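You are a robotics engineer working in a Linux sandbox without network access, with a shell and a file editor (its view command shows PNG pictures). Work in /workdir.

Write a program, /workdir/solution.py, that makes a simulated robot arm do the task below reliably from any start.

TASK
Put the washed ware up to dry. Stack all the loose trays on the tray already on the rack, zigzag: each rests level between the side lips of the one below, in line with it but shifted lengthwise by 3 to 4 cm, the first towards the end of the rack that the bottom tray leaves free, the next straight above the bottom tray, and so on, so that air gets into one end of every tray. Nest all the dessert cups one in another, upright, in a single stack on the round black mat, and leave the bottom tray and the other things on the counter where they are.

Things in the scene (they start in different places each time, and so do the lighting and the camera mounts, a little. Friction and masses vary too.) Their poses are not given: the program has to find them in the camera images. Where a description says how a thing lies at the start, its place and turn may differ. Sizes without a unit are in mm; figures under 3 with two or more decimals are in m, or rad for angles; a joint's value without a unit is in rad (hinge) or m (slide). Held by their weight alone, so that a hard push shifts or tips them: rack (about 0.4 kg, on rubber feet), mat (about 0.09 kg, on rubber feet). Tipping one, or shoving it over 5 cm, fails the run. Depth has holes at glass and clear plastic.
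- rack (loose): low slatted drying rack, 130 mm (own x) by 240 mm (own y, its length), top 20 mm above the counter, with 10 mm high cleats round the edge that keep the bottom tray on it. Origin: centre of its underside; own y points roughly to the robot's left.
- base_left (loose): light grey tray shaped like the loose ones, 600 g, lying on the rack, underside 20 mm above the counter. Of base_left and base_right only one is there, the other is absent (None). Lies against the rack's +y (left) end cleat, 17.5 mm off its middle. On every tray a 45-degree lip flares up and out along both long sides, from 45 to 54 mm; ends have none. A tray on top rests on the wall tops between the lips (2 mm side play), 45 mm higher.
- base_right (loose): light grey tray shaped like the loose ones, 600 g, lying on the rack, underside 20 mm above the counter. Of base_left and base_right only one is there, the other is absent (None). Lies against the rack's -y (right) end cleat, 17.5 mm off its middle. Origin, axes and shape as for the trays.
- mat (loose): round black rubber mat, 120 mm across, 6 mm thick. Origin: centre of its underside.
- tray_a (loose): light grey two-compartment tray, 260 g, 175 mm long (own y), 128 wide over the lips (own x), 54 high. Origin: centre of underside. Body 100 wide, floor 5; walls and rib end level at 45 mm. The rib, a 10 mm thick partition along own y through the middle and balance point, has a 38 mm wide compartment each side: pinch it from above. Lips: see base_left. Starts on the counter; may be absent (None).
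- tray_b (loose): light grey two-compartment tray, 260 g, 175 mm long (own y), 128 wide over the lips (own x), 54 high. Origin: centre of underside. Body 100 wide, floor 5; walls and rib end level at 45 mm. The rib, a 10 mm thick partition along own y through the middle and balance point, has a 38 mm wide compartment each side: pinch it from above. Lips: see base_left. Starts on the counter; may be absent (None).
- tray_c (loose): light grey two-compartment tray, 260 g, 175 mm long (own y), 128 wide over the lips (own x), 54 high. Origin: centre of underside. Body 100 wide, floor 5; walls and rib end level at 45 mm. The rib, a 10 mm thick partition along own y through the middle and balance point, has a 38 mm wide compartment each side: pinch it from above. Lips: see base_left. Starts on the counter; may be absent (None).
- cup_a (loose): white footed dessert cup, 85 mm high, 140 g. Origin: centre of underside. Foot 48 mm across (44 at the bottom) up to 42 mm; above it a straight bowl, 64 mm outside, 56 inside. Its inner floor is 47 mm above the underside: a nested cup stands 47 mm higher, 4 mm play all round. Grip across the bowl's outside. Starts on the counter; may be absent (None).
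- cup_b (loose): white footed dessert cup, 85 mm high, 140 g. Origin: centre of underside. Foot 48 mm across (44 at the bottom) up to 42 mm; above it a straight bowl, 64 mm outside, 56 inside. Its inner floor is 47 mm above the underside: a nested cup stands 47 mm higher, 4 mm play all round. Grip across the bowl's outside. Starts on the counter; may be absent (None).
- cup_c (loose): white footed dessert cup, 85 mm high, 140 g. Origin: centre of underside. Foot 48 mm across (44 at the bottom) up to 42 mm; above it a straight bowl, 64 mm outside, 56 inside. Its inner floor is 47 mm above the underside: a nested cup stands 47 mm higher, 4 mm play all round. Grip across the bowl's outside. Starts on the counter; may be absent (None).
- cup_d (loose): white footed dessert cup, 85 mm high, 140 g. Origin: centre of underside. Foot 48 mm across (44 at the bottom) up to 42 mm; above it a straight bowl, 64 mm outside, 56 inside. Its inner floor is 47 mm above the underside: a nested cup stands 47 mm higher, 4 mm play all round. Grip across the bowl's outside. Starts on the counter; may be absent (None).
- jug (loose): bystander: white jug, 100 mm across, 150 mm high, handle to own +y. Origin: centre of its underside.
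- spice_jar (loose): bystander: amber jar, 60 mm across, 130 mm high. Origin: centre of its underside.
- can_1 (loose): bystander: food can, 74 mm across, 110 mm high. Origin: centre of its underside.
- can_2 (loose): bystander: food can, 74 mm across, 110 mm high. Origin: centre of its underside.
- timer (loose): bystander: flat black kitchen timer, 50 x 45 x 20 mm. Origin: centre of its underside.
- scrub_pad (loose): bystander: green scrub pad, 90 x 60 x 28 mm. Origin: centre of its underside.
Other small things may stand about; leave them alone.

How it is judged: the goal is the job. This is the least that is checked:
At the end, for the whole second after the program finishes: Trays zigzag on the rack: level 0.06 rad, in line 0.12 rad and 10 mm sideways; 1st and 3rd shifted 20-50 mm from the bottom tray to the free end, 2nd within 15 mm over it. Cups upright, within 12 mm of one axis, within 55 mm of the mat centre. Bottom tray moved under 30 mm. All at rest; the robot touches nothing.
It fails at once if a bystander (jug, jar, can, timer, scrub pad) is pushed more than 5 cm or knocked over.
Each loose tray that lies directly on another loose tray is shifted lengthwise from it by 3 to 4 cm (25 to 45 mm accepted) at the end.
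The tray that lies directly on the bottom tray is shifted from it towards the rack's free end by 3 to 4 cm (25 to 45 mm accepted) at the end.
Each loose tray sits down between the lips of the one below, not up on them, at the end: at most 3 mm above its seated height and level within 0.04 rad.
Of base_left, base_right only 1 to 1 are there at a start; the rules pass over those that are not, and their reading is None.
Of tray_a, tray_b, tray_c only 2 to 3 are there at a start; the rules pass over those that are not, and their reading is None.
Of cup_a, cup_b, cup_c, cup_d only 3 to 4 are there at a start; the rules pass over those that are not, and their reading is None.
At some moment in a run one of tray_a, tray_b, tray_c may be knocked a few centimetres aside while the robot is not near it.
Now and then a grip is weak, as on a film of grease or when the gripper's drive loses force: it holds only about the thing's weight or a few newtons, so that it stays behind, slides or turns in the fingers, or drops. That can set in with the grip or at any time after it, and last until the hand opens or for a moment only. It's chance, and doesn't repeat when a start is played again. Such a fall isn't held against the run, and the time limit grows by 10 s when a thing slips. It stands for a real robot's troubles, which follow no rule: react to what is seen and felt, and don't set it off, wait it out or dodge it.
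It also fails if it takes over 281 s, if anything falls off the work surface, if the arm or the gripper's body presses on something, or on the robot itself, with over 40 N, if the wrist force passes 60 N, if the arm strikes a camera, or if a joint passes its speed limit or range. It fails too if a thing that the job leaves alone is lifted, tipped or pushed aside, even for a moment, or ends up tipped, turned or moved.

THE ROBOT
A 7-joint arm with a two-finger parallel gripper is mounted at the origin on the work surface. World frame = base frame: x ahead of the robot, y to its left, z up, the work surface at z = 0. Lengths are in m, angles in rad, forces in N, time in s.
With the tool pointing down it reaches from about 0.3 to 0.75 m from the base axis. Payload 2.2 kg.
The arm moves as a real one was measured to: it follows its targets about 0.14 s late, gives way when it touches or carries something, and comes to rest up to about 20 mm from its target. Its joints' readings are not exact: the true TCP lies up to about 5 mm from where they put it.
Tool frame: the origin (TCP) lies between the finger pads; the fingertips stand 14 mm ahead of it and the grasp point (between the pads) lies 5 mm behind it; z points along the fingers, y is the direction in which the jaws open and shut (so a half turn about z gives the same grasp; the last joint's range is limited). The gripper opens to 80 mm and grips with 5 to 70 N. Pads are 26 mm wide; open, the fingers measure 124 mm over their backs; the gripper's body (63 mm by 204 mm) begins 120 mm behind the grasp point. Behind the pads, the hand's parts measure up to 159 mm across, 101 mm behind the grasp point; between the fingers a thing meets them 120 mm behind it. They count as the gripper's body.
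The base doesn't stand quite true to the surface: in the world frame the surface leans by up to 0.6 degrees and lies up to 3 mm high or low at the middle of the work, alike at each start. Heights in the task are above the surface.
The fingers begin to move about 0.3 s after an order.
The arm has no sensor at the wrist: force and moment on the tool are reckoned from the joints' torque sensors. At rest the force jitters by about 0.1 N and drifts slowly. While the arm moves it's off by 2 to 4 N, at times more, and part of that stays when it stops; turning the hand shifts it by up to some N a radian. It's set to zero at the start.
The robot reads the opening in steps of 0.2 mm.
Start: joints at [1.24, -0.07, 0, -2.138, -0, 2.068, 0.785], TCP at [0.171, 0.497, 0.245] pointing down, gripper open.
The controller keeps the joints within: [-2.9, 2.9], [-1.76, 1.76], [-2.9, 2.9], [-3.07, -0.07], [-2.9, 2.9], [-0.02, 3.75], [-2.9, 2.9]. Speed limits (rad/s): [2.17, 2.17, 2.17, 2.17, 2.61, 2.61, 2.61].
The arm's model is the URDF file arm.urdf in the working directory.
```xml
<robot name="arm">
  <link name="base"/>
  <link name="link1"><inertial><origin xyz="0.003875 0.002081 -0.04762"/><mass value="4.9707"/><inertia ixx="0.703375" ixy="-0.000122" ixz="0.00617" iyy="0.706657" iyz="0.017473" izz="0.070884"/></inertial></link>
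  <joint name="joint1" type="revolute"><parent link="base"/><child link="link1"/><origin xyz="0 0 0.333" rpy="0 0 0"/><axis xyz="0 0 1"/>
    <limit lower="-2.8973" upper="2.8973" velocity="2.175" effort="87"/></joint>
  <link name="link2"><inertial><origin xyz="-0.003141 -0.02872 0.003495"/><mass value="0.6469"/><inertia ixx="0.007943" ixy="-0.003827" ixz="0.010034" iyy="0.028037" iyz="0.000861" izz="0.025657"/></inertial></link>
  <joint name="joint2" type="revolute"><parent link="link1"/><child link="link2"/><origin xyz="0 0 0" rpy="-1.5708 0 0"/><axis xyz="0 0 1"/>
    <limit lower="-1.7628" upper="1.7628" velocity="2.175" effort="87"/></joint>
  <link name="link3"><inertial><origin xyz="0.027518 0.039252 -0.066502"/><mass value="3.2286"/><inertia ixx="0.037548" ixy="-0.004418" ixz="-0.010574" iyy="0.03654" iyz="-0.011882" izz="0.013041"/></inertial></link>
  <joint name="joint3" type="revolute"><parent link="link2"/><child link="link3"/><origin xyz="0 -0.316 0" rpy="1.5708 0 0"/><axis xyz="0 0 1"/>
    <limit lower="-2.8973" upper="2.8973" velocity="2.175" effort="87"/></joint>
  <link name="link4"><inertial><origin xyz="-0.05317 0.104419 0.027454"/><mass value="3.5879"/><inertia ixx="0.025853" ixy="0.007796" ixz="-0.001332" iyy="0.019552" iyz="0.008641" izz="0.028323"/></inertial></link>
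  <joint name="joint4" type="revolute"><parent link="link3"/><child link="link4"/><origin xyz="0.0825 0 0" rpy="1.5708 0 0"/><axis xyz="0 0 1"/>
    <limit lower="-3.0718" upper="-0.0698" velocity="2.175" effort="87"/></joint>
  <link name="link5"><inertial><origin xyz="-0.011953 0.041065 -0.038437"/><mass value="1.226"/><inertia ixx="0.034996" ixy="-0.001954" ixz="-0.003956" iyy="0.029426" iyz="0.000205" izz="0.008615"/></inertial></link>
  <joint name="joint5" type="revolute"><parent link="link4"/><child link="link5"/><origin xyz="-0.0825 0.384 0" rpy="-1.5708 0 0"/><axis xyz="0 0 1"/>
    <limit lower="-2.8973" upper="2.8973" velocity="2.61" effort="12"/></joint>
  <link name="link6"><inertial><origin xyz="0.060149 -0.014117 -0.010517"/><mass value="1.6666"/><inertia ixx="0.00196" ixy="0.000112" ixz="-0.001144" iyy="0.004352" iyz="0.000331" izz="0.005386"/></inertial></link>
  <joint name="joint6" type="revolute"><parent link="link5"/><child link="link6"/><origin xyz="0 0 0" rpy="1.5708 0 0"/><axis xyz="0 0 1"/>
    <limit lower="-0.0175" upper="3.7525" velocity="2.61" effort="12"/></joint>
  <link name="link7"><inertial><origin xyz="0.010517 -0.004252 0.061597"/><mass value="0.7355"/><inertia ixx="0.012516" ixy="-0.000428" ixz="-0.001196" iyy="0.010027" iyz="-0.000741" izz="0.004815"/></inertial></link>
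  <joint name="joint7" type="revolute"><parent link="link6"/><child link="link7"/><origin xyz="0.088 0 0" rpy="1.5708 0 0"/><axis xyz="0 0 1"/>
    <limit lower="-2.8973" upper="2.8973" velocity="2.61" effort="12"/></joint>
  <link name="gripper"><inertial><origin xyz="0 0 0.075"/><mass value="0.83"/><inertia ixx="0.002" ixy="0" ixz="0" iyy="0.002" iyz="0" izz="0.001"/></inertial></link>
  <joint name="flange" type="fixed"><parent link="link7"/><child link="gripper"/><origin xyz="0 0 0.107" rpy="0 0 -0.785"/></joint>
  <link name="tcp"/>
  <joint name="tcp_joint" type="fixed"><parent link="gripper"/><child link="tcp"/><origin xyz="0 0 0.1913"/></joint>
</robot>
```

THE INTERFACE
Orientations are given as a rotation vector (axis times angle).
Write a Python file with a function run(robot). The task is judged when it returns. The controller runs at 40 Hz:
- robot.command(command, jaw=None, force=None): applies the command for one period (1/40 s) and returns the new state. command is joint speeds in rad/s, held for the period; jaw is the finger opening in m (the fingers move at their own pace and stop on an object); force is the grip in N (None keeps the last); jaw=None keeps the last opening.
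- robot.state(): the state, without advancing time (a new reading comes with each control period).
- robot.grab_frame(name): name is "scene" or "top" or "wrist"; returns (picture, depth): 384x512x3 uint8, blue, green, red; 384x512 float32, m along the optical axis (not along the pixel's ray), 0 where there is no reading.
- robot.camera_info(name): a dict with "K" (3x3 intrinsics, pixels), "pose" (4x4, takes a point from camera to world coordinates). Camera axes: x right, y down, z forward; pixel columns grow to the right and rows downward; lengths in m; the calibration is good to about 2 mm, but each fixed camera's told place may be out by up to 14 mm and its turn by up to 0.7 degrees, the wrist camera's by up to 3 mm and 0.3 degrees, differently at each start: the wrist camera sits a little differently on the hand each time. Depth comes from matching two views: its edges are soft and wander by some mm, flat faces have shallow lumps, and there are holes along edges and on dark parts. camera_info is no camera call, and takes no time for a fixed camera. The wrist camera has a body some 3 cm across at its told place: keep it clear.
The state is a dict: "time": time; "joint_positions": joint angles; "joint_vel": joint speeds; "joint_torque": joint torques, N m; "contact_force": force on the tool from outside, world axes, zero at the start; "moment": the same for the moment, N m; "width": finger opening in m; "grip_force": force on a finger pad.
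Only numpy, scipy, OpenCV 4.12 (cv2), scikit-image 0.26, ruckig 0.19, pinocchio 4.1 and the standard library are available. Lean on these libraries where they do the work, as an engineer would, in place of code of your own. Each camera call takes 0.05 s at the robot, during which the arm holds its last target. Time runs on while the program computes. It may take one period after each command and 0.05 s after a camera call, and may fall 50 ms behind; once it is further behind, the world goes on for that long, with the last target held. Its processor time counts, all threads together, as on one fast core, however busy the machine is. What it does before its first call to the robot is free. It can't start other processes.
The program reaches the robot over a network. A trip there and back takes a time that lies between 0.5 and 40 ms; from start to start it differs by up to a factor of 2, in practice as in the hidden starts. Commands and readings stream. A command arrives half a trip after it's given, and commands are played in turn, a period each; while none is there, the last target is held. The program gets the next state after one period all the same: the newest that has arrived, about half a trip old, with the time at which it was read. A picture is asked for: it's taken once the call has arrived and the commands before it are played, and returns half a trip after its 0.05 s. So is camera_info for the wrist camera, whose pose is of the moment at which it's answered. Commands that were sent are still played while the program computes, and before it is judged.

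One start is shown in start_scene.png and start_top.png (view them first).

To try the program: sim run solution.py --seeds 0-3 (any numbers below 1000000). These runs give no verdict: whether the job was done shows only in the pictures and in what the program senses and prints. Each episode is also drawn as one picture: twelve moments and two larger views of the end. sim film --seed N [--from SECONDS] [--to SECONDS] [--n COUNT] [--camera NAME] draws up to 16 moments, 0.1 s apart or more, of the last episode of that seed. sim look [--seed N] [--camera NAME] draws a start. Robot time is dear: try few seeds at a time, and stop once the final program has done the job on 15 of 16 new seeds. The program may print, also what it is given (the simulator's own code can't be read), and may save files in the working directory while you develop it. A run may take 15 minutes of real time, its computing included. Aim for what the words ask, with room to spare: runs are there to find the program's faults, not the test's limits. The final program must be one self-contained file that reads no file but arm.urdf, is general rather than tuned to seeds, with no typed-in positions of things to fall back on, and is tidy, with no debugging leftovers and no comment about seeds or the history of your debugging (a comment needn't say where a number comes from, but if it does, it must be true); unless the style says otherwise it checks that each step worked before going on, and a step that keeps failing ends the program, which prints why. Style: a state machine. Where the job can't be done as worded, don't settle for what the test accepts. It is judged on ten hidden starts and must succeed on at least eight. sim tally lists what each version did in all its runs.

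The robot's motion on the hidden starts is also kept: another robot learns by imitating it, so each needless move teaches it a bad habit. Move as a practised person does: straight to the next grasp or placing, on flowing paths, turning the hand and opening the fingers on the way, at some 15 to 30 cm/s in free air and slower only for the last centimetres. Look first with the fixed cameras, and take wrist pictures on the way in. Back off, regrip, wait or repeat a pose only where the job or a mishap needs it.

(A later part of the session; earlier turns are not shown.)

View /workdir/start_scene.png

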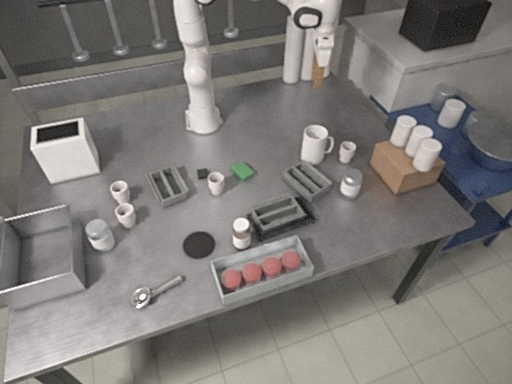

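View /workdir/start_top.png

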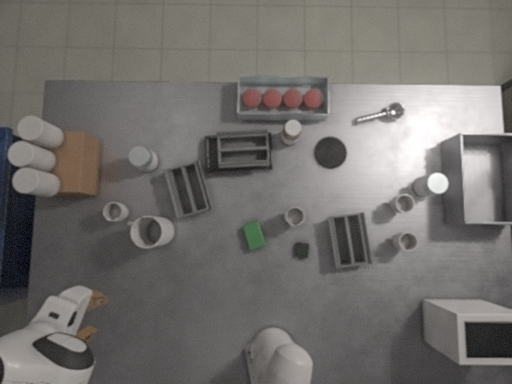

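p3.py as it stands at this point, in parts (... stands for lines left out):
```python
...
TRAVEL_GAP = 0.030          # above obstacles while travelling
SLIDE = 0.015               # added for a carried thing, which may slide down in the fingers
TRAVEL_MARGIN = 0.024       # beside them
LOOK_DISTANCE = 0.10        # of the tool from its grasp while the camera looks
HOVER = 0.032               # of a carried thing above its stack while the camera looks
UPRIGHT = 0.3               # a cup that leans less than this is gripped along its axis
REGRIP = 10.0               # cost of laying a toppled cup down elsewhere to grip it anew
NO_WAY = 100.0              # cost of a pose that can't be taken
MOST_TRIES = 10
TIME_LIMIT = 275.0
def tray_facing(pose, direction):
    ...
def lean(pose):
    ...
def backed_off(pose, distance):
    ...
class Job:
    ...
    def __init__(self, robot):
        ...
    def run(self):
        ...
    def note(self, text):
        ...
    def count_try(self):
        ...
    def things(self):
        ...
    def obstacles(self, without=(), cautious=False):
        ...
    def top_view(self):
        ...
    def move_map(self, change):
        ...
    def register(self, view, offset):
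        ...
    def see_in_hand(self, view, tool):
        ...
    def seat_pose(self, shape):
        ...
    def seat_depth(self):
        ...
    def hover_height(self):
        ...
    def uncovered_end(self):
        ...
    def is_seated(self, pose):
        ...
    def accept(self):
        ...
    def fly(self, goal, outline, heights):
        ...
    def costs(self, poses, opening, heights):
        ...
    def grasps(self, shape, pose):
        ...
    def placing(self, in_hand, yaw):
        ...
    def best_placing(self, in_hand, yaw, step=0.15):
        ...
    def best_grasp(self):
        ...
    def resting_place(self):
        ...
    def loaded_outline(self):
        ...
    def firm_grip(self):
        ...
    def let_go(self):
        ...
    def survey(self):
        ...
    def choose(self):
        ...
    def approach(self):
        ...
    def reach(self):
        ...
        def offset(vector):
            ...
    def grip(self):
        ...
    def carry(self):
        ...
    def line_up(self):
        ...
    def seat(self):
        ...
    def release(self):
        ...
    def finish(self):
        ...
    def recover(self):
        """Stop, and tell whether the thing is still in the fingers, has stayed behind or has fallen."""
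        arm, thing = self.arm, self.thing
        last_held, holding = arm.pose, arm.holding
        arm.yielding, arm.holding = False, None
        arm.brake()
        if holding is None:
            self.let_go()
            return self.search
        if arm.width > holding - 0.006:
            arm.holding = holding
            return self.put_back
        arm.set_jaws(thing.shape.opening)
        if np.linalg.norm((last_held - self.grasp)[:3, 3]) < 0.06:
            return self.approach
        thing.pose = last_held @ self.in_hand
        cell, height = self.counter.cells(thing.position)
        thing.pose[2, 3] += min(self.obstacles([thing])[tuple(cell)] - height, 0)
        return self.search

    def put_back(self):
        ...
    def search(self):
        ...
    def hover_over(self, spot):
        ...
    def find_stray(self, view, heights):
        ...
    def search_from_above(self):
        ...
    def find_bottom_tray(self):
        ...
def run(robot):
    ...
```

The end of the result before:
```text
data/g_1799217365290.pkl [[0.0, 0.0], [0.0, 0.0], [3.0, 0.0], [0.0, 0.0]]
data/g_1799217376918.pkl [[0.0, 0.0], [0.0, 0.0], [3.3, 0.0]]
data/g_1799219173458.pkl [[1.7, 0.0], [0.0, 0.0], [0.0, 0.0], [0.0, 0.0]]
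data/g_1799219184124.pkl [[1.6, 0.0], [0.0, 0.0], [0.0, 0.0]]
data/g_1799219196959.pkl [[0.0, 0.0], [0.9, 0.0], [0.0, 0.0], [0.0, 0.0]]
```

```bash
cd /workdir; sed -i 's/(last_held - self.grasp)\[:3, 3\]) < 0.06/(last_held - self.grasp)[:3, 3]) < 0.08/' p3.py; (cat p1.py p2.py p3.py) | grep -v DBG > solution.py; awk 'length>120{print FILENAME": "FNR}' solution.py; sed -n '395,$p' solution.py | head -c 29000
```

```bash
cd /workdir; sed -n '395,$p' solution.py | tail -c +29001
```

```text
solution.py: 519

def level(view):
    """Turn a fixed camera's view about the camera, and lift it, so that the counter is at z = 0."""
    points = view.points[::5]
    points = points[(abs(points[:, 0] - 0.45) < 0.35) & (abs(points[:, 1]) < 0.65)]
    plane = fit_plane(points, np.median(points[points[:, 2] < 0.04, 2]), (0.025, 0.012, 0.006, 0.005))
    rotation, eye = align((-plane[0], -plane[1], 1), UP), view.pose[:3, 3]
    view.shift(frame(eye - rotation @ eye - plane @ (*eye[:2], 1) * UP, rotation))


def peaks(scores, threshold, spacing):
    scores = np.where(REACHABLE, scores, 0)
    while scores.max() > threshold:
        best = np.unravel_index(scores.argmax(), MAP_SIZE)
        yield best
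        scores[np.linalg.norm(MAP_XY - MAP_XY[best], axis=-1) < spacing] = 0


def fit_from_afar(shape, view, guess, slide=0.003):
    return fit(shape, view, guess, (slide, slide, 0.03, 0.002, 0.002, 0.03), reach=0.018, tight=0.006)


def find_trays(view, heights):
    """All level trays on the counter or on the rack."""
    scores, yaws = plan_scores(TRAY, heights - RACK_TOP / 2, list(TRAY.stencils))
    fits = [fit_from_afar(TRAY, view, frame((*MAP_XY[cell], RACK_TOP / 2), turn("z", yaws[cell])))
            for cell in peaks(scores, 0.39, 0.11)]
    return [Thing(TRAY, found.pose) for found in fits if found.good]


def find_cups(view, heights):
    """All upright cups on the counter. From this far, the thin rim blurs and looks lower than it is."""
    cups = []
    scores, _ = plan_scores(CUP, heights, [0.0])
    for cell in peaks(scores, 0.45, 0.06):
        rim = np.nanpercentile(heights[np.linalg.norm(MAP_XY - MAP_XY[cell], axis=-1) < 0.034], 90)
        found = fit(CUP, view, frame((*MAP_XY[cell], 0)), (0.01, 0.01, 0.005, 0.002, 0.002, 0.1), 0.012, 0.005)
        if 0.049 < rim < 0.092 and found.support > 0.56:
            cups.append(Thing(CUP, frame((*found.pose[:2, 3], 0))))
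    return cups


def brightness_map(view, picture):
    """The picture laid out on the counter, as a share of the counter's brightness round about."""
    pixels, _ = view.project(np.c_[MAP_XY.reshape(-1, 2), np.full(MAP_XY.size // 2, MAT_TOP)])
    grey = cv2.remap(cv2.cvtColor(picture, cv2.COLOR_BGR2GRAY), pixels.reshape(*MAP_SIZE, 2).astype(np.float32),
                     None, cv2.INTER_LINEAR, borderMode=cv2.BORDER_REPLICATE)
    return grey / np.maximum(cv2.medianBlur(grey, 75), 1)


def find_mat(brightness, heights):
    """The centre of the flat, evenly dark disc, or None."""
    def mean(image, kernel):
        return cv2.filter2D(image.astype(np.float32), -1, kernel / np.float32(kernel.sum()))

    inner, outer = disc(MAT_RADIUS), disc(MAT_RADIUS + 0.012)
    ring = outer - np.pad(inner, (len(outer) - len(inner)) // 2)
    shade = np.minimum(brightness, 1)
    scores = mean(shade, ring) - mean(shade, inner) - mean(heights > 0.016, inner)
    return next((np.r_[MAP_XY[cell], MAT_TOP] for cell in peaks(scores, 0.28, 0.1)), None)


def face_free_end(base, brightness, heights):
    """The bottom tray's pose with its y axis towards the end at which the dark, raised rack shows."""
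    local = apply(inverse(base), np.dstack([MAP_XY, np.zeros(MAP_SIZE)]))

    def rack_showing(end):
        patch = (abs(local[..., 0]) < 0.055) & (abs(end * local[..., 1] - 0.122) < 0.012)
        return np.mean(~(heights[patch] < 0.012) & (brightness[patch] < 0.7))

    return base if rack_showing(1) > rack_showing(-1) else base @ frame(rotation=turn("z", np.pi))


class Counter:
    """Heights of all that is to be left alone. `to_world` takes the map into the robot's frame."""

    def __init__(self, view, things):
        hidden = np.zeros(len(view.points), bool)
        for thing in things:
            outline, _ = view.project(apply(thing.pose, thing.shape.hull))
            mask = np.zeros(view.depth.shape, np.uint8)
            cv2.fillConvexPoly(mask, cv2.convexHull(np.round(outline).astype(np.int32)), 1)
            covered = cv2.dilate(mask, np.ones((7, 7)))[view.pixels[:, 1], view.pixels[:, 0]] > 0
            hidden |= covered & (view.points[:, 2] < thing.position[2] + thing.shape.height + 0.01)
        heights = height_grid(view.points[~hidden], MAP_CORNER, MAP_SIZE)
        self.heights = np.where(heights > 0.009, heights, 0).astype(np.float32)
        self.to_world = np.eye(4)

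    @property
    def normal(self):
        return self.to_world[:3, 2]

    def cells(self, points):
        """Map cells of world points, and the points' heights above the counter."""
        local = apply(inverse(self.to_world), points)
        cells = np.round((local[..., :2] - MAP_CORNER) / CELL).astype(np.int32)
        return np.clip(cells, 0, np.array(MAP_SIZE, np.int32) - 1), local[..., 2]

    def obstacles(self, things, uncertain=()):
        """The height map with the things drawn in, the uncertain ones with room for being knocked aside."""
        heights = self.heights.copy()
        for thing in things:
            cells, tops = self.cells(apply(thing.pose, thing.shape.hull))
            drawn, outline = np.zeros_like(heights), cv2.convexHull(cells[:, ::-1].copy())
            cv2.fillConvexPoly(drawn, outline, float(tops.max()))
            if thing in uncertain:
                cv2.polylines(drawn, [outline], True, float(tops.max()), round(2 * KNOCK / CELL))
            heights = np.maximum(heights, drawn)
        return heights

    def headroom(self, heights, margin, poses, outline):
        """For each tool pose, how far the outline is above all that is within `margin` sideways."""
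        points = outline @ poses[:, :3, :3].transpose(0, 2, 1) + poses[:, None, :3, 3]
        cells, levels = self.cells(points)
        return (levels - cv2.dilate(heights, disc(margin))[cells[..., 0], cells[..., 1]]).min(1)

    def heaps(self, view, heights, least_area):
        """Masks of the view's points, one for each patch that stands above the height map."""
        cells, levels = self.cells(view.points)
        cells = tuple(cells.T)
        extra = view.solid & (levels > cv2.dilate(heights, disc(0.012))[cells] + 0.012) & REACHABLE[cells]
        extra &= cv2.dilate(self.heights, disc(0.012))[cells] < 0.09    # the map understates tall, thin things
        patches = np.zeros(MAP_SIZE, np.uint8)
        patches[cells[0][extra], cells[1][extra]] = 1
        count, labels, stats, _ = cv2.connectedComponentsWithStats(cv2.morphologyEx(patches, cv2.MORPH_CLOSE, disc(0.008)))
        return [extra & (labels[cells] == label) for label in range(1, count)
                if stats[label, cv2.CC_STAT_AREA] * CELL ** 2 > least_area]


# ---------------------------------------------------------------- the arm

PERIOD = 0.025
LAG = 0.14                  # of the arm behind its targets
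PICTURE_TIME = 0.056        # from a picture's exposure to the reading that follows it
CRUISE, CLIMB, SPIN, TILT = 0.28, 0.22, 1.4, 0.7
RAMP = 0.42                 # time to reach full speed
POINTING_DOWN = np.diag([1.0, -1.0, -1.0])
WRIST_NEUTRAL = 0.785       # the last joint's angle when the tool's x axis points away from the base


class Mishap(Exception):
    """Something unplanned was felt or seen."""


class Failure(Exception):
    """The job can't go on."""


def to_pose(vector):
    """Tool pose from (x, y, z, yaw, pitch, roll); the angles are zero with the tool pointing down."""
    return frame(vector[:3], pin.rpy.rpyToMatrix(vector[5], vector[4], vector[3]) @ POINTING_DOWN)


def to_vector(pose, near_yaw=None):
    """Inverse of to_pose. By default the yaw is the one that lies within the last joint's range."""
    roll, pitch, yaw = pin.rpy.matrixToRpy(pose[:3, :3] @ POINTING_DOWN)
    if near_yaw is None:
        near_yaw = heading(pose[:3, 3]) + WRIST_NEUTRAL
    return np.array([*pose[:3, 3], near_yaw + wrap(yaw - near_yaw), pitch, roll])


def hand_outline(opening):
    """Points on the fingers, the gripper's body, the camera and the wrist, in the tool frame."""
    half = opening / 2
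    fingers = [(x, side * (half + y), z) for x in (-0.013, 0, 0.013) for side in (-1, 1)
               for y, z in ((0, 0.014), (0.011, 0.014), (0.022, 0.014), (0.031, -0.04), (0.04, -0.07))]
    body = lattice(np.linspace(-0.032, 0.032, 4), np.linspace(-0.102, 0.102, 13), [-0.125])
    camera = lattice([0.045, 0.062, 0.079, 0.096], [-0.002, 0.016, 0.034], [-0.15])
    wrist = [(r * np.cos(a), r * np.sin(a), z) for r, z in ((0.05, -0.19), (0.06, -0.26))
             for a in span(0, 2 * np.pi, 0.4)]
    return np.vstack([fingers, body, camera, wrist])


class Stroke:
    """One smooth displacement of the tool. Strokes that overlap in time add up to a flowing path."""

    def __init__(self, change, speed, ramp=RAMP):
        self.change = np.array(change, float)
        self.start = 0.0
        flat_out = max(np.linalg.norm(self.change[:3]) / speed, abs(self.change[3]) / SPIN,
                       np.linalg.norm(self.change[4:]) / TILT)
        self.ramp = max(min(ramp, np.sqrt(flat_out * ramp)), 0.12)
        self.duration = max(flat_out, self.ramp) + self.ramp

    @property
    def end(self):
        return self.start + self.duration

    def progress(self, elapsed):
        def run_up(t):
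            ramping = np.clip(t, 0, self.ramp)
            return (ramping - self.ramp / np.pi * np.sin(np.pi * ramping / self.ramp)) / 2 \
                + np.maximum(t - self.ramp, 0)

        cruise = self.duration - self.ramp
        return (run_up(elapsed) - run_up(elapsed - cruise)) / cruise


def rise(height):
    return np.array([0, 0, height, 0, 0, 0], float)


class Arm:
    """Plays strokes, with feedback on the tool's pose against joint friction and sag."""

    GAIN = np.repeat([1.1, 0.55], 3)
    DAMPING = np.repeat([0.14, 0.04], 3)
    INERTIA = np.repeat([0.008, 0.0], 3)        # lead per unit of acceleration
    INTEGRAL_GAIN = 6.5
    MOST_CORRECTION = np.array([0.02, 0.02, 0.02, 0.07, 0.06, 0.06])

    def __init__(self, robot):
        self.model = pin.buildModelFromUrdf("arm.urdf")
        self.data = self.model.createData()
        self.tcp = self.model.getFrameId("tcp")
        self.lowest, self.highest = self.model.lowerPositionLimit + 0.04, self.model.upperPositionLimit - 0.04
        self.highest[3] = -0.6                  # short of the straight elbow
        self.robot = robot
        self.state = robot.state()
        self.joints = self.state["joint_positions"].copy()
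        wrist = robot.camera_info("wrist")
        self.intrinsics = wrist["K"]
        self.camera_mount = inverse(self.pose) @ wrist["pose"]
        self.goal = to_vector(self.pose)        # where the tool is once all strokes are played
        self.strokes, self.clock = [], 0.0
        self.pace = 1.0                         # of the strokes' clock; less while a joint is too fast
        self.lagged = np.array([self.goal, self.goal])
        self.error, self.error_rate, self.integral, self.correction = np.zeros((4, 6))
        self.yielding = False                   # feedback is frozen while the tool is held by a contact
        self.forces = deque([self.state["contact_force"]], 20)
        self.opening, self.grip_force = None, None
        self.holding = None                     # the width that the fingers should keep
        self.aim = self.goal.copy()

    def forward(self, joints):
        pin.framesForwardKinematics(self.model, self.data, joints)
        return self.data.oMf[self.tcp].homogeneous

    def solve(self, pose, joints):
        """Joints for a nearby pose; the spare freedom keeps the elbow up and the joints off their ends."""
        drift = 0.2 * (np.maximum(self.lowest + 0.25 - joints, 0) - np.maximum(joints - self.highest + 0.25, 0))
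        drift[2] -= 0.04 * joints[2]
        for _ in range(3):
            now = self.forward(joints)
            error = np.r_[pose[:3, 3] - now[:3, 3], pin.log3(pose[:3, :3] @ now[:3, :3].T)]
            jacobian = pin.computeFrameJacobian(self.model, self.data, joints, self.tcp, pin.LOCAL_WORLD_ALIGNED)
            step = jacobian.T @ np.linalg.solve(jacobian @ jacobian.T + 2e-4 * np.eye(6), error - jacobian @ drift)
            joints = np.clip(joints + drift + step, self.lowest, self.highest)
            drift = np.zeros(7)
        return joints

    def posture(self, vector):
        """Where the elbow and the wrist joints are for a tilted tool pose, or None if it is out of reach."""
        azimuth = heading(vector)
        joints = np.array([azimuth, 0.0, 0.0, -2.1, 0.0, 2.1, WRIST_NEUTRAL])
        start = to_vector(self.forward(joints))
        for share in np.linspace(0, 1, 21):
            before, joints = joints, self.solve(to_pose(start + share * (vector - start)), joints)
            if abs(joints - before).max() > 0.3:
                return None
        missed = abs(self.forward(joints) - to_pose(vector)).max() > 0.002
        wrist = np.array([self.data.oMi[index].translation for index in (4, 5, 7)])
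        cramped = (joints < self.lowest + 0.08).any() or (joints > self.highest - 0.08).any() or joints[3] > -0.9
        return None if missed or cramped or np.hypot(*wrist[1:, :2].T).min() < 0.23 else wrist

    @property
    def pose(self):
        return self.forward(self.state["joint_positions"])

    @property
    def vector(self):
        return to_vector(self.pose, self.lagged[1, 3])

    @property
    def width(self):
        return self.state["width"]

    @property
    def remaining(self):
        return max((stroke.end for stroke in self.strokes), default=self.clock) - self.clock

    def aim_at(self, times):
        """The planned tool vectors at the given times from now."""
        vectors = np.tile(self.goal, (len(times), 1))
        for stroke in self.strokes:
            vectors -= np.outer(1 - stroke.progress(self.clock + times - stroke.start), stroke.change)
        return vectors

    def force(self, count):
        return np.median(list(self.forces)[-count:], 0)

    def add(self, stroke, delay=0.0):
        stroke.start = self.clock + delay
        self.strokes.append(stroke)
        self.goal = self.goal + stroke.change

    def move_to(self, vector, speed, ramp=RAMP):
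        self.add(Stroke(vector - self.goal, speed, ramp))

    def set_jaws(self, opening, force=None):
        self.opening, self.grip_force = opening, force

    def tick(self, throttle=1.0):
        """Run one control period."""
        pace = throttle * self.pace
        self.clock += pace * PERIOD
        self.strokes = [stroke for stroke in self.strokes if stroke.end > self.clock]
        before, self.aim, after = self.aim_at(np.array([-PERIOD, 0, PERIOD]))
        if not self.yielding:
            most = self.MOST_CORRECTION
            self.integral = np.clip(self.integral + self.INTEGRAL_GAIN * PERIOD * self.error, -most, most)
            self.correction = np.clip(
                self.integral + self.GAIN * self.error + self.DAMPING * self.error_rate
                + self.INERTIA * pace ** 2 * (before - 2 * self.aim + after) / PERIOD ** 2, -1.5 * most, 1.5 * most)
        speeds = (self.solve(to_pose(self.aim + self.correction), self.joints) - self.joints) / PERIOD
        load = (abs(speeds) / self.model.velocityLimit).max()
        self.pace = np.clip(self.pace + 0.25 * (0.68 - min(load, 1.0)), 0.3, 1.0)
        speeds /= max(1.0, load / 0.78)
        self.joints = self.joints + speeds * PERIOD
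        self.take(self.robot.command(speeds, jaw=self.opening, force=self.grip_force))

    def take(self, state):
        """Take in a new reading, and advance the model of where the lagging arm should be."""
        elapsed = state["time"] - self.state["time"]
        self.state = state
        self.forces.append(state["contact_force"])
        steps = max(1, round(elapsed / 0.005))
        share = 1 - np.exp(-elapsed / steps / (LAG / 2))
        for _ in range(steps):
            self.lagged[0] += share * (self.aim - self.lagged[0])
            self.lagged[1] += share * (self.lagged[0] - self.lagged[1])
        error = self.lagged[1] - self.vector
        self.error, self.error_rate = error, (error - self.error) / max(elapsed, PERIOD)

    def play(self, until):
        """Run until the condition holds, on guard against a lost grip and against bumps."""
        while not until():
            self.tick()
            if self.holding is not None and self.width < self.holding - 0.006:
                raise Mishap("the grip was lost")
            if np.linalg.norm(self.error[:3]) > 0.04:
                self.stay()
                raise Mishap("the arm can't follow its path")
            if np.linalg.norm(self.force(3) - self.force(20)) > 14 and not until():
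                self.stay()
                raise Mishap("the hand bumped into something")

    def finish(self, early=0.0):
        self.play(lambda: self.remaining <= early)

    def wait(self, duration, until=lambda: False):
        deadline = self.clock + duration
        self.play(lambda: self.clock >= deadline or until())

    def brake(self):
        for throttle in np.linspace(1, 0, 10 if self.strokes else 0):
            self.tick(throttle)
        self.strokes, self.goal = [], self.aim.copy()

    def stay(self):
        """Drop all strokes and stay where the tool is now."""
        self.strokes, self.goal = [], self.vector
        self.lagged[:] = self.aim = self.goal
        self.forces = deque([self.force(3)], self.forces.maxlen)
        self.error, self.error_rate, self.correction = np.zeros(6), np.zeros(6), self.integral.copy()

    def feel(self, until):
        """Run until the condition holds (False) or the tool is stopped from below (True)."""
        free = self.force(8)[2]

        def touching():
            push, behind = self.force(2)[2] - free, self.vector[2] - self.lagged[1, 2]
            return push > 7 or (push > 4 and behind > 0.0007)

        self.play(lambda: touching() or until())
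        if not touching():
            return False
        self.stay()
        return True

    def look(self, stride=3):
        """A wrist view, without the fingers."""
        before = self.state
        _, depth = self.robot.grab_frame("wrist")
        self.take(self.robot.state())
        share = max(0.0, 1 - PICTURE_TIME / max(self.state["time"] - before["time"], PICTURE_TIME))
        tool = self.forward((1 - share) * before["joint_positions"] + share * self.state["joint_positions"])
        view = View(depth, self.intrinsics, tool @ self.camera_mount, stride)
        x, y, z = apply(inverse(tool), view.points).T
        beyond_pad = abs(y) - self.width / 2
        finger = (abs(x) < 0.019) & (z < 0.019) & (beyond_pad > -0.004) & (beyond_pad < 0.02 + 0.03 * (z < -0.03))
        view.keep(~finger & (z > -0.1))
        return view, tool

    def own_points(self, points):
        """Which of the world points belong to the robot."""
        local = apply(inverse(self.pose), points)
        own = (np.hypot(local[:, 0], local[:, 1]) < 0.14) & (local[:, 2] < 0.04)
        chain = np.array([np.zeros(3)] + [joint.translation for joint in list(self.data.oMi)[1:]])
        axis = np.vstack([np.linspace(a, b, 8) for a, b in zip(chain[:-1], chain[1:])])
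        high = np.flatnonzero((points[:, 2] > 0.15) | (np.hypot(points[:, 0], points[:, 1]) < 0.17))
        own[high] |= cKDTree(axis).query(points[high])[0] < 0.17
        return own


# ---------------------------------------------------------------- the job

TRAVEL_GAP = 0.030          # above obstacles while travelling
SLIDE = 0.015               # added for a carried thing, which may slide down in the fingers
TRAVEL_MARGIN = 0.024       # beside them
LOOK_DISTANCE = 0.10        # of the tool from its grasp while the camera looks
HOVER = 0.032               # of a carried thing above its stack while the camera looks
UPRIGHT = 0.3               # a cup that leans less than this is gripped along its axis
REGRIP = 10.0               # cost of laying a toppled cup down elsewhere to grip it anew
NO_WAY = 100.0              # cost of a pose that can't be taken
MOST_TRIES = 10
TIME_LIMIT = 275.0


def tray_facing(pose, direction):
    """The same tray, with its y axis on the side of `direction`."""
    return pose if pose[:3, 1] @ direction > 0 else pose @ frame(rotation=turn("z", np.pi))


def lean(pose):
    return angle_between(pose[:3, 2], UP)


def backed_off(pose, distance):
    return pose @ frame(-distance * UP)


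class Job:
    """The state machine: each state is a method that returns the next one.

    survey > choose > approach > reach > grip > carry > line_up > seat > release > choose ... > finish
    A Mishap leads to recover > (put_back) > search > (search_from_above) > approach or choose.
    """

    def __init__(self, robot):
        self.robot = robot
        self.arm = Arm(robot)
        self.counter = None
        self.registered = False     # whether the map has been tied to the robot's frame
        self.loose = []
        self.stacks = {TRAY: [], CUP: []}
        self.mat = None
        self.thing = None           # the one being moved
        self.in_hand = None         # its pose in the tool frame
        self.grasp = None           # the tool pose in which it is picked up
        self.target = None          # the tool pose in which it is seated
        self.doubted = None         # a stacked thing that seems to have moved
        self.leads = []             # further places at which a lost thing may be

    def run(self):
        state = self.survey
        while state is not None:
            if self.arm.state["time"] > TIME_LIMIT:
                raise Failure("time is up")
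            try:
                state = state()
            except Mishap as mishap:
                self.note(str(mishap))
                state = self.recover

    def note(self, text):
        print(f"{self.arm.state['time']:6.1f} s  {text}")

    def count_try(self):
        self.thing.tries += 1
        if self.thing.tries > MOST_TRIES:
            raise Failure(f"a {self.thing.shape.name} is still not in its place after {MOST_TRIES} tries")

    # ----- what is where

    @property
    def things(self):
        return self.loose + self.stacks[TRAY] + self.stacks[CUP]

    def obstacles(self, without=(), cautious=False):
        uncertain = [thing for thing in self.loose if cautious and thing.shape is TRAY]
        return self.counter.obstacles([thing for thing in self.things if thing not in without], uncertain)

    def top_view(self):
        """The top camera's view, without the robot, and its picture."""
        frames = [self.robot.grab_frame("top") for _ in range(3)]
        depths = np.stack([depth for _, depth in frames])
        depth = (depths.sum(0) / np.maximum((depths > 0).sum(0), 1)).astype(np.float32)
        info = self.robot.camera_info("top")
        view = View(depth, info["K"], info["pose"], 1)
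        level(view)
        if self.counter:
            view.shift(self.counter.to_world)
        view.keep(~self.arm.own_points(view.points))
        return view, frames[0][0]

    def move_map(self, change):
        """Correct the top camera's findings by what the wrist camera has seen."""
        self.counter.to_world = change @ self.counter.to_world
        self.mat = apply(change, self.mat)
        for thing in self.things:
            thing.pose = change @ thing.pose

    def register(self, view, offset):
        """Lay the map on the counter, and shift it by a tray's offset unless that is too large for a camera error."""
        plane = fit_plane(view.points[view.solid][::4], 0.0, (0.014, 0.005, 0.002, 0.002))
        shift = offset if np.linalg.norm(offset) < 0.025 else (0, 0)
        self.move_map(frame((*shift, plane[2]), align(UP, (-plane[0], -plane[1], 1))))
        self.registered = True

    def see_in_hand(self, view, tool):
        """Update the held thing's pose in the tool frame; returns whether it has slipped."""
        shape, before = self.thing.shape, self.in_hand
        found = fit(shape, view, tool @ before, reach=0.008)
        if found.support < 0.9:
            self.arm.brake()
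            slips = [frame(slide * UP, turn("y", pitch))
                     for slide in (0, 0.012, 0.024) for pitch in (-0.5, -0.25, 0, 0.25, 0.5)]
            fits = [fit(shape, view, tool @ slip @ before, WIDE_GIVE, 0.014) for slip in slips]
            found = max([found] + fits, key=lambda candidate: candidate.found * candidate.support)
        if not found.good:
            raise Mishap(f"the {shape.name} is not seen in the fingers")
        self.in_hand = inverse(tool) @ found.pose
        return (np.linalg.norm(self.in_hand[:3, 3] - before[:3, 3]) > 0.009
                or angle_between(self.in_hand[:3, 2], before[:3, 2]) > 0.15)

    def seat_pose(self, shape):
        """Where the next thing of this shape belongs. A tray's y axis points to the rack's free end."""
        stack = self.stacks[shape]
        if not stack:
            return frame(self.mat, self.counter.to_world[:3, :3])
        below = stack[-1].pose
        shift = 0.0 if shape is CUP else ZIGZAG if len(stack) % 2 else -ZIGZAG
        upright = frame(below[:3, 3], align(below[:3, 2], self.counter.normal) @ below[:3, :3])
        return upright @ frame((0, shift, shape.pitch))

    def seat_depth(self):
        """How far the thing's seat lies below the top of its stack."""
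        shape = self.thing.shape
        return shape.height - shape.pitch if self.stacks[shape] else 0.0

    def hover_height(self):
        return self.seat_depth() + HOVER

    def uncovered_end(self):
        """The direction in which the top tray will stick out from under the next one."""
        trays = self.stacks[TRAY]
        return trays[-1].pose[:3, 1] * (-1 if len(trays) % 2 else 1)

    def is_seated(self, pose):
        shape = self.thing.shape
        error = inverse(self.seat_pose(shape)) @ pose
        if shape is TRAY:
            return ((abs(error[:3, 3]) < (0.007, 0.005, 0.004)).all() and lean(error) < 0.027
                    and abs(wrap(heading(error[:3, 0]), np.pi)) < 0.06)
        play, height = (0.007, 0.006) if self.stacks[CUP] else (0.025, 0.008)
        return np.linalg.norm(error[:2, 3]) < play and abs(error[2, 3]) < height and lean(error) < 0.06

    def accept(self):
        """Book the thing as stacked."""
        thing, stack = self.thing, self.stacks[self.thing.shape]
        error = apply(inverse(self.seat_pose(thing.shape)), thing.position)
        self.note(f"a {thing.shape.name} is in its place, to within {np.round(error * 1000, 1)} mm")
        if thing.shape is TRAY:
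            thing.pose = tray_facing(thing.pose, stack[0].pose[:3, 1])
        self.loose.remove(thing)
        stack.append(thing)

    # ----- planning

    def fly(self, goal, outline, heights):
        """Start an arch from where the tool is to `goal`, just high enough to clear the obstacles."""
        arm = self.arm
        start = arm.goal
        across = Stroke((goal - start) * (1, 1, 0, 1, 1, 1), CRUISE)
        shares = np.linspace(0, 1, 50)
        poses = np.array([to_pose(start + share * across.change) for share in shares])
        sweep = np.linalg.norm(across.change[:2]) + 0.1 * np.linalg.norm(across.change[3:])
        margin = np.clip(sweep / 4, 0.008, TRAVEL_MARGIN)
        needed = start[2] + TRAVEL_GAP - self.counter.headroom(heights, margin, poses, outline)
        top = max(start[2], goal[2], needed.max() if sweep > 0.008 else 0)
        arm.add(Stroke(rise(top - start[2]), CLIMB))
        down = Stroke(rise(goal[2] - top), CLIMB)
        times = np.arange(0, across.duration, PERIOD)
        progress = across.progress(times)
        under_way = np.minimum(progress, 1 - progress) * sweep > 0.004
        times, floor = times[under_way], np.interp(progress[under_way], shares, needed) - 0.002
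        across_at = 0.0
        while (arm.aim_at(times + across_at)[:, 2] < floor).any():
            across_at += PERIOD
        down_at = max(arm.remaining - 0.1, across_at + across.duration - max(down.duration - 0.3, 0))
        while (top + down.change[2] * down.progress(times + across_at - down_at) < floor).any():
            down_at += PERIOD
        arm.add(across, across_at)
        if down.change[2] < 0:
            arm.add(down, down_at)

    def costs(self, poses, opening, heights):
        """Tool vectors for the poses, and a cost for each from nearness to obstacles and to the arm's limits."""
        vectors, poses = np.array([to_vector(pose) for pose in poses]), np.array(poses)
        wrist = abs(np.arctan2(vectors[:, 1], vectors[:, 0]) + WRIST_NEUTRAL - vectors[:, 3])
        costs = 10 * np.maximum(wrist - 2.4, 0) + 20 * (wrist > 2.85)
        for margin, cost in ((0.004, 20), (0.012, 6), (0.020, 2), (0.032, 0.7)):
            room = self.counter.headroom(heights, margin, poses, hand_outline(opening))
            costs += cost * (np.clip((0.004 - room) / 0.012, 0, 1) + 5 * np.maximum(-room, 0))
        for index in np.flatnonzero((poses[:, 2, 2] > -0.98) | (np.hypot(*vectors[:, :2].T) > 0.76)
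```

```text
):
            vector = vectors[index]
            joints = self.arm.posture(vector)
            way_in = (to_vector(backed_off(poses[index], LOOK_DISTANCE), vector[3]),
                      vector + rise(max(0.07, 0.24 - vector[2])))
            if joints is None or self.counter.headroom(heights, 0.06, np.eye(4)[None], joints)[0] < 0.09 \
                    or any(self.arm.posture(stop) is None for stop in way_in):
                costs[index] += NO_WAY
        return vectors, costs

    def grasps(self, shape, pose):
        """The tool poses in which a thing can be gripped."""
        if shape is TRAY or lean(pose) < UPRIGHT:
            spins = (np.pi / 2, -np.pi / 2) if shape is TRAY else span(-np.pi, np.pi, 0.15)
            return [pose @ frame(shape.grip_height * UP, turn("z", spin) @ POINTING_DOWN) for spin in spins]
        # The hand leans part of the way with a toppled cup, and then the other way to turn it up.
        inverted = lean(pose) > np.pi - UPRIGHT
        bowl = apply(pose, (0.053 if inverted else 0.064) * UP) + 0.002 * UP
        sides = span(-np.pi, np.pi, 0.5) if inverted else [heading(pose[:3, 2])]
        return [frame(bowl, turn("z", side) @ turn("y", tilt) @ turn("z", spin) @ POINTING_DOWN) @ frame(0.003 * UP)
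                for side in sides for spin in (0, np.pi) for tilt in (-0.3, 0, 0.25, 0.5, 0.7, 0.85)
                if -0.2 < lean(pose) - tilt < 2.5]

    def placing(self, in_hand, yaw):
        """The tool pose that seats the thing: a cup at the given yaw, a tray with the camera over the uncovered end."""
        seat = self.seat_pose(self.thing.shape)
        if self.thing.shape is TRAY:
            return tray_facing(seat, self.uncovered_end()) @ inverse(tray_facing(in_hand, (1, 0, 0)))
        spin = yaw - heading((seat @ inverse(in_hand))[:3, 0])
        return seat @ frame(rotation=turn("z", spin)) @ inverse(in_hand)

    def best_placing(self, in_hand, yaw, step=0.15):
        """The best tool vector for seating the thing, coming with the given yaw, and its cost."""
        shape = self.thing.shape
        if angle_between(in_hand[:3, 2], -UP) > 1.38:
            return None, NO_WAY
        yaws = yaw + np.arange(0, 2 * np.pi, step) if shape is CUP else [yaw]
        vectors, costs = self.costs([self.placing(in_hand, option) for option in yaws], shape.opening,
                                    self.obstacles([self.thing] + self.stacks[shape]))
        costs += abs(vectors[:, 3] - yaw)
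        return vectors[costs.argmin()], costs.min()

    def best_grasp(self):
        thing = self.thing
        poses = self.grasps(thing.shape, thing.pose)
        if thing.shape is TRAY and lean(thing.pose) > 1.0:
            raise Failure("a tray has overturned so that it can't be picked up")
        vectors, costs = self.costs(poses, thing.shape.opening, self.obstacles([thing]))
        costs += abs(vectors[:, 3] - self.arm.goal[3])
        if thing.shape is TRAY:
            costs += abs(vectors[:, 3] - heading(self.uncovered_end()))
        elif lean(thing.pose) >= UPRIGHT:
            for index in np.flatnonzero(costs < NO_WAY):
                in_hand = inverse(poses[index]) @ thing.pose
                costs[index] += min(self.best_placing(in_hand, vectors[index, 3], 0.4)[1], REGRIP)
        if costs.min() >= NO_WAY:
            raise Failure(f"a {thing.shape.name} lies where the hand can't pick it up")
        return poses[costs.argmin()]

    def resting_place(self):
        """A pose in which to lay the held cup in the open, so that it is easy to stand up from there."""
        heights = self.obstacles([self.thing])
        room = cv2.distanceTransform((heights == 0).astype(np.uint8), cv2.DIST_L2, 3) * CELL
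        room *= (abs(np.linalg.norm(MAP_XY, axis=-1) - 0.49) < 0.09) & (MAP_XY[..., 0] > 0.3)
        hand_on_top = frame(rotation=turn("z", -heading(inverse(self.in_hand)[:3, 2])))
        places = [self.counter.to_world @ frame((*MAP_XY[cell], 0.032), turn("z", yaw) @ turn("y", np.pi / 2))
                  @ frame(-0.055 * UP) @ hand_on_top
                  for cell in list(peaks(room, 0.06, 0.08))[:4] for yaw in span(-np.pi, np.pi, 0.8)]
        if not places:
            raise Failure("there is no room to turn a toppled cup")
        vectors, costs = self.costs([place @ inverse(self.in_hand) for place in places], CUP.opening, heights)
        costs += 0.3 * abs(vectors[:, 3] - self.arm.goal[3])
        for index in np.flatnonzero(costs < NO_WAY):
            halfway = [pose for pose in self.grasps(CUP, places[index]) if abs(lean(pose) - (np.pi - 0.7)) < 0.1]
            costs[index] += min(self.costs(halfway, CUP.opening, heights)[1].min(), REGRIP)
        if costs.min() >= NO_WAY:
            raise Failure("the arm can't turn a toppled cup")
        return places[costs.argmin()]

    def loaded_outline(self):
        shape = self.thing.shape
        return np.vstack([hand_outline(shape.grip_width), apply(self.in_hand, shape.shell) + SLIDE * UP])

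    def firm_grip(self):
        return self.arm.state["grip_force"] > 0.4 * self.thing.shape.grip_force

    def let_go(self):
        arm, opening = self.arm, self.thing.shape.opening
        arm.holding, arm.yielding = None, True
        arm.set_jaws(opening)
        arm.wait(1.4, lambda: arm.width > opening - 0.007)
        arm.yielding = False

    # ----- states: the job

    def survey(self):
        """Map the counter with the top camera."""
        for _ in range(3):
            view, picture = self.top_view()
            heights = height_grid(view.points, MAP_CORNER, MAP_SIZE)
            brightness = brightness_map(view, picture)
            found, cups = find_trays(view, heights), find_cups(view, heights)
            bases = [tray for tray in found if abs(tray.position[2] - RACK_TOP) < 0.007]
            trays = [tray for tray in found if abs(tray.position[2]) < 0.004]
            self.mat = find_mat(brightness, heights)
            self.note(f"found {len(trays)} loose trays and {len(cups)} cups")
            if self.mat is not None and len(bases) == 1 and 2 <= len(trays) <= 3 and 3 <= len(cups) <= 4:
                bases[0].pose = face_free_end(bases[0].pose, brightness, heights)
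                self.stacks[TRAY], self.loose = bases, trays + cups
                self.counter = Counter(view, self.loose)
                return self.choose
        raise Failure("the top camera does not show the mat, the bottom tray, 2 to 3 trays and 3 to 4 cups")

    def choose(self):
        """Trays go first, as a cup can be gripped from any side that the tray stack leaves free."""
        if not self.loose:
            return self.finish
        self.thing = min(self.loose, key=lambda thing: (
            thing.shape is CUP, thing.position[2] < RACK_TOP, np.linalg.norm(thing.position[:2] - self.arm.goal[:2])))
        return self.approach

    def approach(self):
        """Go to above the thing, and fix its pose with the wrist camera on the way down."""
        arm, thing, shape = self.arm, self.thing, self.thing.shape
        self.count_try()
        planned = self.best_grasp()
        arm.set_jaws(shape.opening)
        self.fly(to_vector(backed_off(planned, LOOK_DISTANCE), to_vector(planned)[3]), hand_outline(shape.opening),
                 self.obstacles(cautious=True))
        arm.finish(early=0.2)
        view, _ = arm.look()
        if lean(thing.pose) >= UPRIGHT:
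            found = fit(shape, view, thing.pose, WIDE_GIVE, 0.015)
        else:
            found = locate(shape, view, thing.pose, 0.06 if shape is TRAY else 0.04, 0.08)
            if shape is TRAY and found.support < 0.9:
                found = best_fit(found, locate(shape, view, thing.pose, 0.11, np.pi))
        if not found.good:
            raise Mishap(f"the {shape.name} is not where it was")
        if not self.registered:
            self.register(view, (found.pose - thing.pose)[:2, 3])
        thing.pose = found.pose
        self.grasp = min(self.grasps(shape, thing.pose), key=lambda pose: np.linalg.norm(pose - planned), default=None)
        if self.grasp is None or np.linalg.norm(self.grasp[:3, 3] - planned[:3, 3]) > 0.03 \
                or np.linalg.norm(self.grasp[:3, :3] - planned[:3, :3]) > 0.3:
            self.note(f"the {shape.name} has moved")
            return self.approach
        return self.reach

    def reach(self):
        """Bring the fingers in line with the thing, then round it."""
        arm, shape = self.arm, self.thing.shape
        goal = to_vector(self.grasp, arm.goal[3])

        def offset(vector):
            return apply(inverse(self.grasp), vector[:3])

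        line = Stroke(to_vector(backed_off(self.grasp, -offset(arm.goal)[2]), goal[3]) - arm.goal, 0.12, 0.3)
        arm.add(line)
        entry = to_vector(backed_off(self.grasp, shape.height - shape.grip_height + 0.02), goal[3])
        arm.add(Stroke(entry - arm.goal, 0.18), max(line.duration - 0.55, 0))
        arm.finish(early=0.35)
        arm.wait(1.0, lambda: np.linalg.norm(offset(arm.vector)[:2]) < 0.004 and abs(arm.width - shape.opening) < 0.003)
        arm.move_to(goal, 0.10, 0.3)
        if arm.feel(lambda: arm.remaining <= 0.15) and offset(arm.vector)[2] < -0.01:
            self.count_try()
            raise Mishap(f"the fingers met the {shape.name} too early")
        return self.grip

    def grip(self):
        arm, thing, shape = self.arm, self.thing, self.thing.shape
        arm.set_jaws(0.0, shape.grip_force)
        arm.feel(lambda: arm.remaining <= 0)
        arm.wait(0.2)
        arm.yielding = True
        arm.wait(1.0, self.firm_grip)
        arm.yielding = False
        if abs(arm.width - shape.grip_width) > 0.006:
            raise Mishap(f"the fingers closed to {arm.width * 1000:.0f} mm on the {shape.name}")
        if not self.firm_grip():
            self.note(f"the grip on the {shape.name} is weak")
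            self.count_try()
            self.let_go()
            return self.grip
        arm.holding = arm.width
        self.in_hand = inverse(arm.pose) @ thing.pose
        self.in_hand[1, 3] = 0.0
        return self.carry

    def carry(self):
        """Lift the thing, see that it comes along, and take it to above its stack."""
        arm, shape = self.arm, self.thing.shape
        goal, cost = self.best_placing(self.in_hand, arm.goal[3])
        if shape is CUP and lean(self.thing.pose) >= UPRIGHT and cost > REGRIP:
            self.note("laying the cup down to grip it anew")
            self.thing.pose = self.resting_place()
            self.grasp = self.thing.pose @ inverse(self.in_hand)
            return self.put_back
        if cost >= NO_WAY:
            raise Mishap(f"the {shape.name} can't be seated as it is held")
        goal = goal + rise(self.hover_height())
        lifted = arm.goal[2] + 0.02
        self.fly(goal, self.loaded_outline(), self.obstacles([self.thing], cautious=True))
        arm.play(lambda: arm.vector[2] > lifted or arm.remaining <= 0 or not self.firm_grip())
        if not self.firm_grip() or self.see_in_hand(*arm.look()):
            raise Mishap(f"the {shape.name} slips")
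        if not np.allclose(arm.goal, goal):
            self.fly(goal, self.loaded_outline(), self.obstacles([self.thing], cautious=True))
        arm.finish()
        return self.line_up

    def line_up(self):
        """See the held thing and its stack in one picture, so that the camera's errors cancel."""
        arm, shape = self.arm, self.thing.shape
        stack = self.stacks[shape]
        view, tool = arm.look(stride=2)
        slipped = self.see_in_hand(view, tool)
        view.keep(~within(shape, tool @ self.in_hand, view.points, 0.004))
        if stack:
            below = stack[-1]
            found = fit(shape, view, below.pose, LEVEL_GIVE, 0.012)
            if found.support < 0.8:
                found = best_fit(found, locate(shape, view, below.pose, 0.03, 0.08, LEVEL_GIVE))
            moved = np.linalg.norm(found.pose[:3, 3] - below.position)
            if found.good and shape is TRAY and len(stack) == 1:
                self.move_map(frame((found.pose - below.pose)[:3, 3] * (1, 1, 0)))
                below.pose = found.pose
            elif found.good and moved < 0.014:
                below.pose = found.pose
            elif shape is TRAY or found.expected > 120:
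                self.doubted = below
                raise Mishap(f"the top of the {shape.name} stack is not where it was")
        else:
            offsets = view.points[view.solid] - self.mat
            around = offsets[(abs(np.hypot(*offsets[:, :2].T) - 0.085) < 0.02) & (abs(offsets[:, 2] + MAT_TOP) < 0.01)]
            if len(around) > 50:
                self.mat = self.mat + (np.median(around @ self.counter.normal) + MAT_TOP) * UP
        self.target = self.placing(self.in_hand, arm.goal[3])
        goal = to_vector(self.target, arm.goal[3])
        if slipped and abs(goal - arm.goal)[3:].max() > 0.1:
            self.note(f"the {shape.name} has turned in the fingers")
            self.count_try()
            goal, cost = self.best_placing(self.in_hand, arm.goal[3])
            if cost >= NO_WAY:
                raise Mishap(f"the {shape.name} can't be seated as it is held")
            self.fly(goal + rise(self.hover_height()), self.loaded_outline(), self.obstacles([self.thing]))
            arm.finish()
            return self.line_up
        return self.seat

    def seat(self):
        """Lower the thing until its support is felt."""
        arm, shape = self.arm, self.thing.shape
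        goal, depth = to_vector(self.target, arm.goal[3]), self.seat_depth()
        foot = self.in_hand[:3, 3]
        arm.add(Stroke((goal - arm.goal) * (1, 1, 0, 1, 1, 1), 0.08, 0.3))
        arm.move_to(goal + rise(depth + 0.008), 0.08)
        touched = arm.feel(lambda: arm.remaining <= 0.15)
        if depth and not touched:
            arm.wait(1.5, lambda: np.linalg.norm((apply(arm.pose, foot) - apply(self.target, foot))[:2]) < 0.0025)
        if not touched:
            arm.move_to(goal + rise(0.006), 0.07, 0.3)
            arm.add(Stroke(rise(-0.013), 0.025, 0.15), max(arm.remaining - 0.25, 0))
            deadline = arm.clock + arm.remaining + 0.2
            touched = arm.feel(lambda: arm.clock > deadline)
        if arm.vector[2] - goal[2] < 0.005:
            return self.release
        view, tool = arm.look()
        self.see_in_hand(view, tool)
        if not depth or (tool @ self.in_hand - self.seat_pose(shape))[2, 3] < 0.005:
            return self.release
        self.note(f"the {shape.name} caught on the one below")
        self.count_try()
        arm.move_to(to_vector(self.placing(self.in_hand, goal[3]), goal[3]) + rise(self.hover_height()), 0.1)
        arm.finish()
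        return self.line_up

    def release(self):
        """Let go, and check the placing while rising from it."""
        arm, thing, shape = self.arm, self.thing, self.thing.shape
        thing.pose = arm.pose @ self.in_hand
        self.let_go()
        arm.move_to(arm.goal + rise(0.075), CLIMB)
        arm.finish(early=0.25)
        view, _ = arm.look()
        if shape is CUP:
            view.keep(view.points[:, 2] > thing.position[2] + self.seat_depth() + 0.002)
        found = refit(shape, view, thing.pose)
        if not found.good:
            raise Mishap(f"the {shape.name} is not where it was put")
        thing.pose = found.pose
        if not self.is_seated(thing.pose):
            self.note(f"the {shape.name} is off its seat")
            return self.approach
        self.accept()
        return self.choose

    def finish(self):
        """See from above that the top tray, placed long ago, has stayed put."""
        self.arm.finish()
        self.arm.wait(0.2)
        top = self.stacks[TRAY][-1]
        view, _ = self.top_view()
        found = fit_from_afar(TRAY, view, top.pose, slide=0.02)
        if found.expected > 200 and (found.support < 0.6 or np.linalg.norm(found.pose[:3, 3] - top.position) > 0.016):
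            self.doubted = top
            raise Mishap("the top tray seems to have moved")
        self.note("all trays and cups are stacked")
        return None

    # ----- states: mishaps

    def recover(self):
        """Stop, and tell whether the thing is still in the fingers, has stayed behind or has fallen."""
        arm, thing = self.arm, self.thing
        last_held, holding = arm.pose, arm.holding
        arm.yielding, arm.holding = False, None
        arm.brake()
        if holding is None:
            self.let_go()
            return self.search
        if arm.width > holding - 0.006:
            arm.holding = holding
            return self.put_back
        arm.set_jaws(thing.shape.opening)
        if np.linalg.norm((last_held - self.grasp)[:3, 3]) < 0.08:
            return self.approach
        thing.pose = last_held @ self.in_hand
        cell, height = self.counter.cells(thing.position)
        thing.pose[2, 3] += min(self.obstacles([thing])[tuple(cell)] - height, 0)
        return self.search

    def put_back(self):
        """Set the thing down where it came from, or at its resting place."""
        arm = self.arm
        goal = to_vector(self.grasp)
        self.count_try()
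        if np.linalg.norm((arm.goal - goal)[:2]) > 0.02 or abs(arm.goal - goal)[3:].max() > 0.2:
            self.fly(goal + rise(0.04), self.loaded_outline(), self.obstacles([self.thing]))
            arm.finish(early=0.1)
        arm.move_to(goal, 0.05)
        arm.feel(lambda: arm.remaining <= 0)
        self.let_go()
        return self.search if self.doubted or lean(self.thing.pose) >= UPRIGHT else self.approach

    def search(self):
        """Look for the thing with the wrist camera, from high above where it was last."""
        arm = self.arm
        if self.doubted:
            stack = self.stacks[self.doubted.shape]
            if self.doubted is self.stacks[TRAY][0]:
                return self.find_bottom_tray
            self.thing, self.doubted = stack.pop(), None
            self.loose.append(self.thing)
        thing, shape = self.thing, self.thing.shape
        self.count_try()
        self.hover_over(thing.position)
        heights = self.obstacles([thing])
        for _ in range(12):
            view, _ = arm.look()
            pose = self.find_stray(view, heights)
            if pose is None:
                return self.search_from_above
            thing.pose = pose
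            if lean(pose) < UPRIGHT:
                break
            arm.wait(0.5)
            again = fit(shape, arm.look()[0], pose)
            if again.good and np.linalg.norm(again.pose[:3, 3] - thing.position) < 0.002:
                break
            if np.linalg.norm(thing.position[:2] - arm.goal[:2]) > 0.08:
                self.hover_over(thing.position)
        self.leads = []
        self.note(f"found the {shape.name} at {np.round(thing.position, 3)}, leaning {lean(thing.pose):.2f} rad")
        if not self.is_seated(thing.pose):
            return self.approach
        self.accept()
        return self.choose

    def hover_over(self, spot):
        """Go high above the spot, and open the fingers out of the camera's way."""
        arm = self.arm
        radius, azimuth = np.clip(np.hypot(*spot[:2]), 0.33, 0.70), heading(spot)
        goal = np.array([radius * np.cos(azimuth), radius * np.sin(azimuth), min(spot[2] + 0.2, 0.33),
                         np.clip(arm.goal[3], azimuth - 1.7, azimuth + 2.6), 0, 0])
        if np.linalg.norm(goal[:2] - arm.goal[:2]) < 0.03:
            goal[:2] = arm.goal[:2]
        outline, heights = hand_outline(CUP.opening), self.obstacles()
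        goal[2] += max(TRAVEL_GAP - self.counter.headroom(heights, TRAVEL_MARGIN, to_pose(goal)[None], outline)[0], 0)
        self.fly(goal, outline, heights)
        arm.play(lambda: arm.vector[2] > spot[2] + 0.08 or arm.remaining <= 0)
        arm.set_jaws(CUP.opening)
        arm.finish()

    def find_stray(self, view, heights):
        """The thing's pose: as last seen or in its seat, or else as the nearby heap that it explains best."""
        thing, shape = self.thing, self.thing.shape
        for guess in (thing.pose, self.seat_pose(shape)):
            found = refit(shape, view, guess)
            if found.support > 0.88 and found.found > 250:
                return found.pose
        heaps = self.counter.heaps(view, heights, 0.0008)
        heaps.sort(key=lambda heap: np.linalg.norm(view.points[heap].mean(0)[:2] - thing.position[:2]))
        pose, quality = max((fit_heap(shape, view, heap) for heap in heaps[:3]),
                            key=lambda option: option[1], default=(None, 0.0))
        return pose if quality > 0.6 else None

    def search_from_above(self):
        """Swing the arm out of the top camera's view, and follow up what has changed on the counter."""
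        arm, thing = self.arm, self.thing
        if not self.leads and thing.surveys < 2:
            thing.surveys += 1
            azimuth = np.copysign(1.2, arm.goal[1])
            aside = np.array([0.48 * np.cos(azimuth), 0.48 * np.sin(azimuth), 0.32, azimuth, 0, 0])
            self.fly(aside, hand_outline(CUP.opening), self.obstacles())
            arm.finish()
            view, _ = self.top_view()
            heaps = self.counter.heaps(view, self.obstacles([thing]), 0.0012)
            self.leads = [view.points[heap] for heap in sorted(heaps, key=np.count_nonzero)[-3:]]
        if not self.leads:
            raise Failure(f"a {thing.shape.name} is lost, or lies so that it is not recognised")
        points = self.leads.pop()
        thing.pose = frame((*points[:, :2].mean(0), max(np.percentile(points[:, 2], 95) - thing.shape.height, 0)))
        return self.search

    def find_bottom_tray(self):
        base, self.doubted = self.doubted, None
        self.hover_over(base.position)
        found = locate(TRAY, self.arm.look()[0], base.pose, 0.06, 0.3)
        if not found.good:
            raise Failure("the bottom tray is not found on the rack")
        base.pose = found.pose
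        return self.approach


def run(robot):
    try:
        Job(robot).run()
    except Failure as failure:
        print(f"Stopped: {failure}")
```

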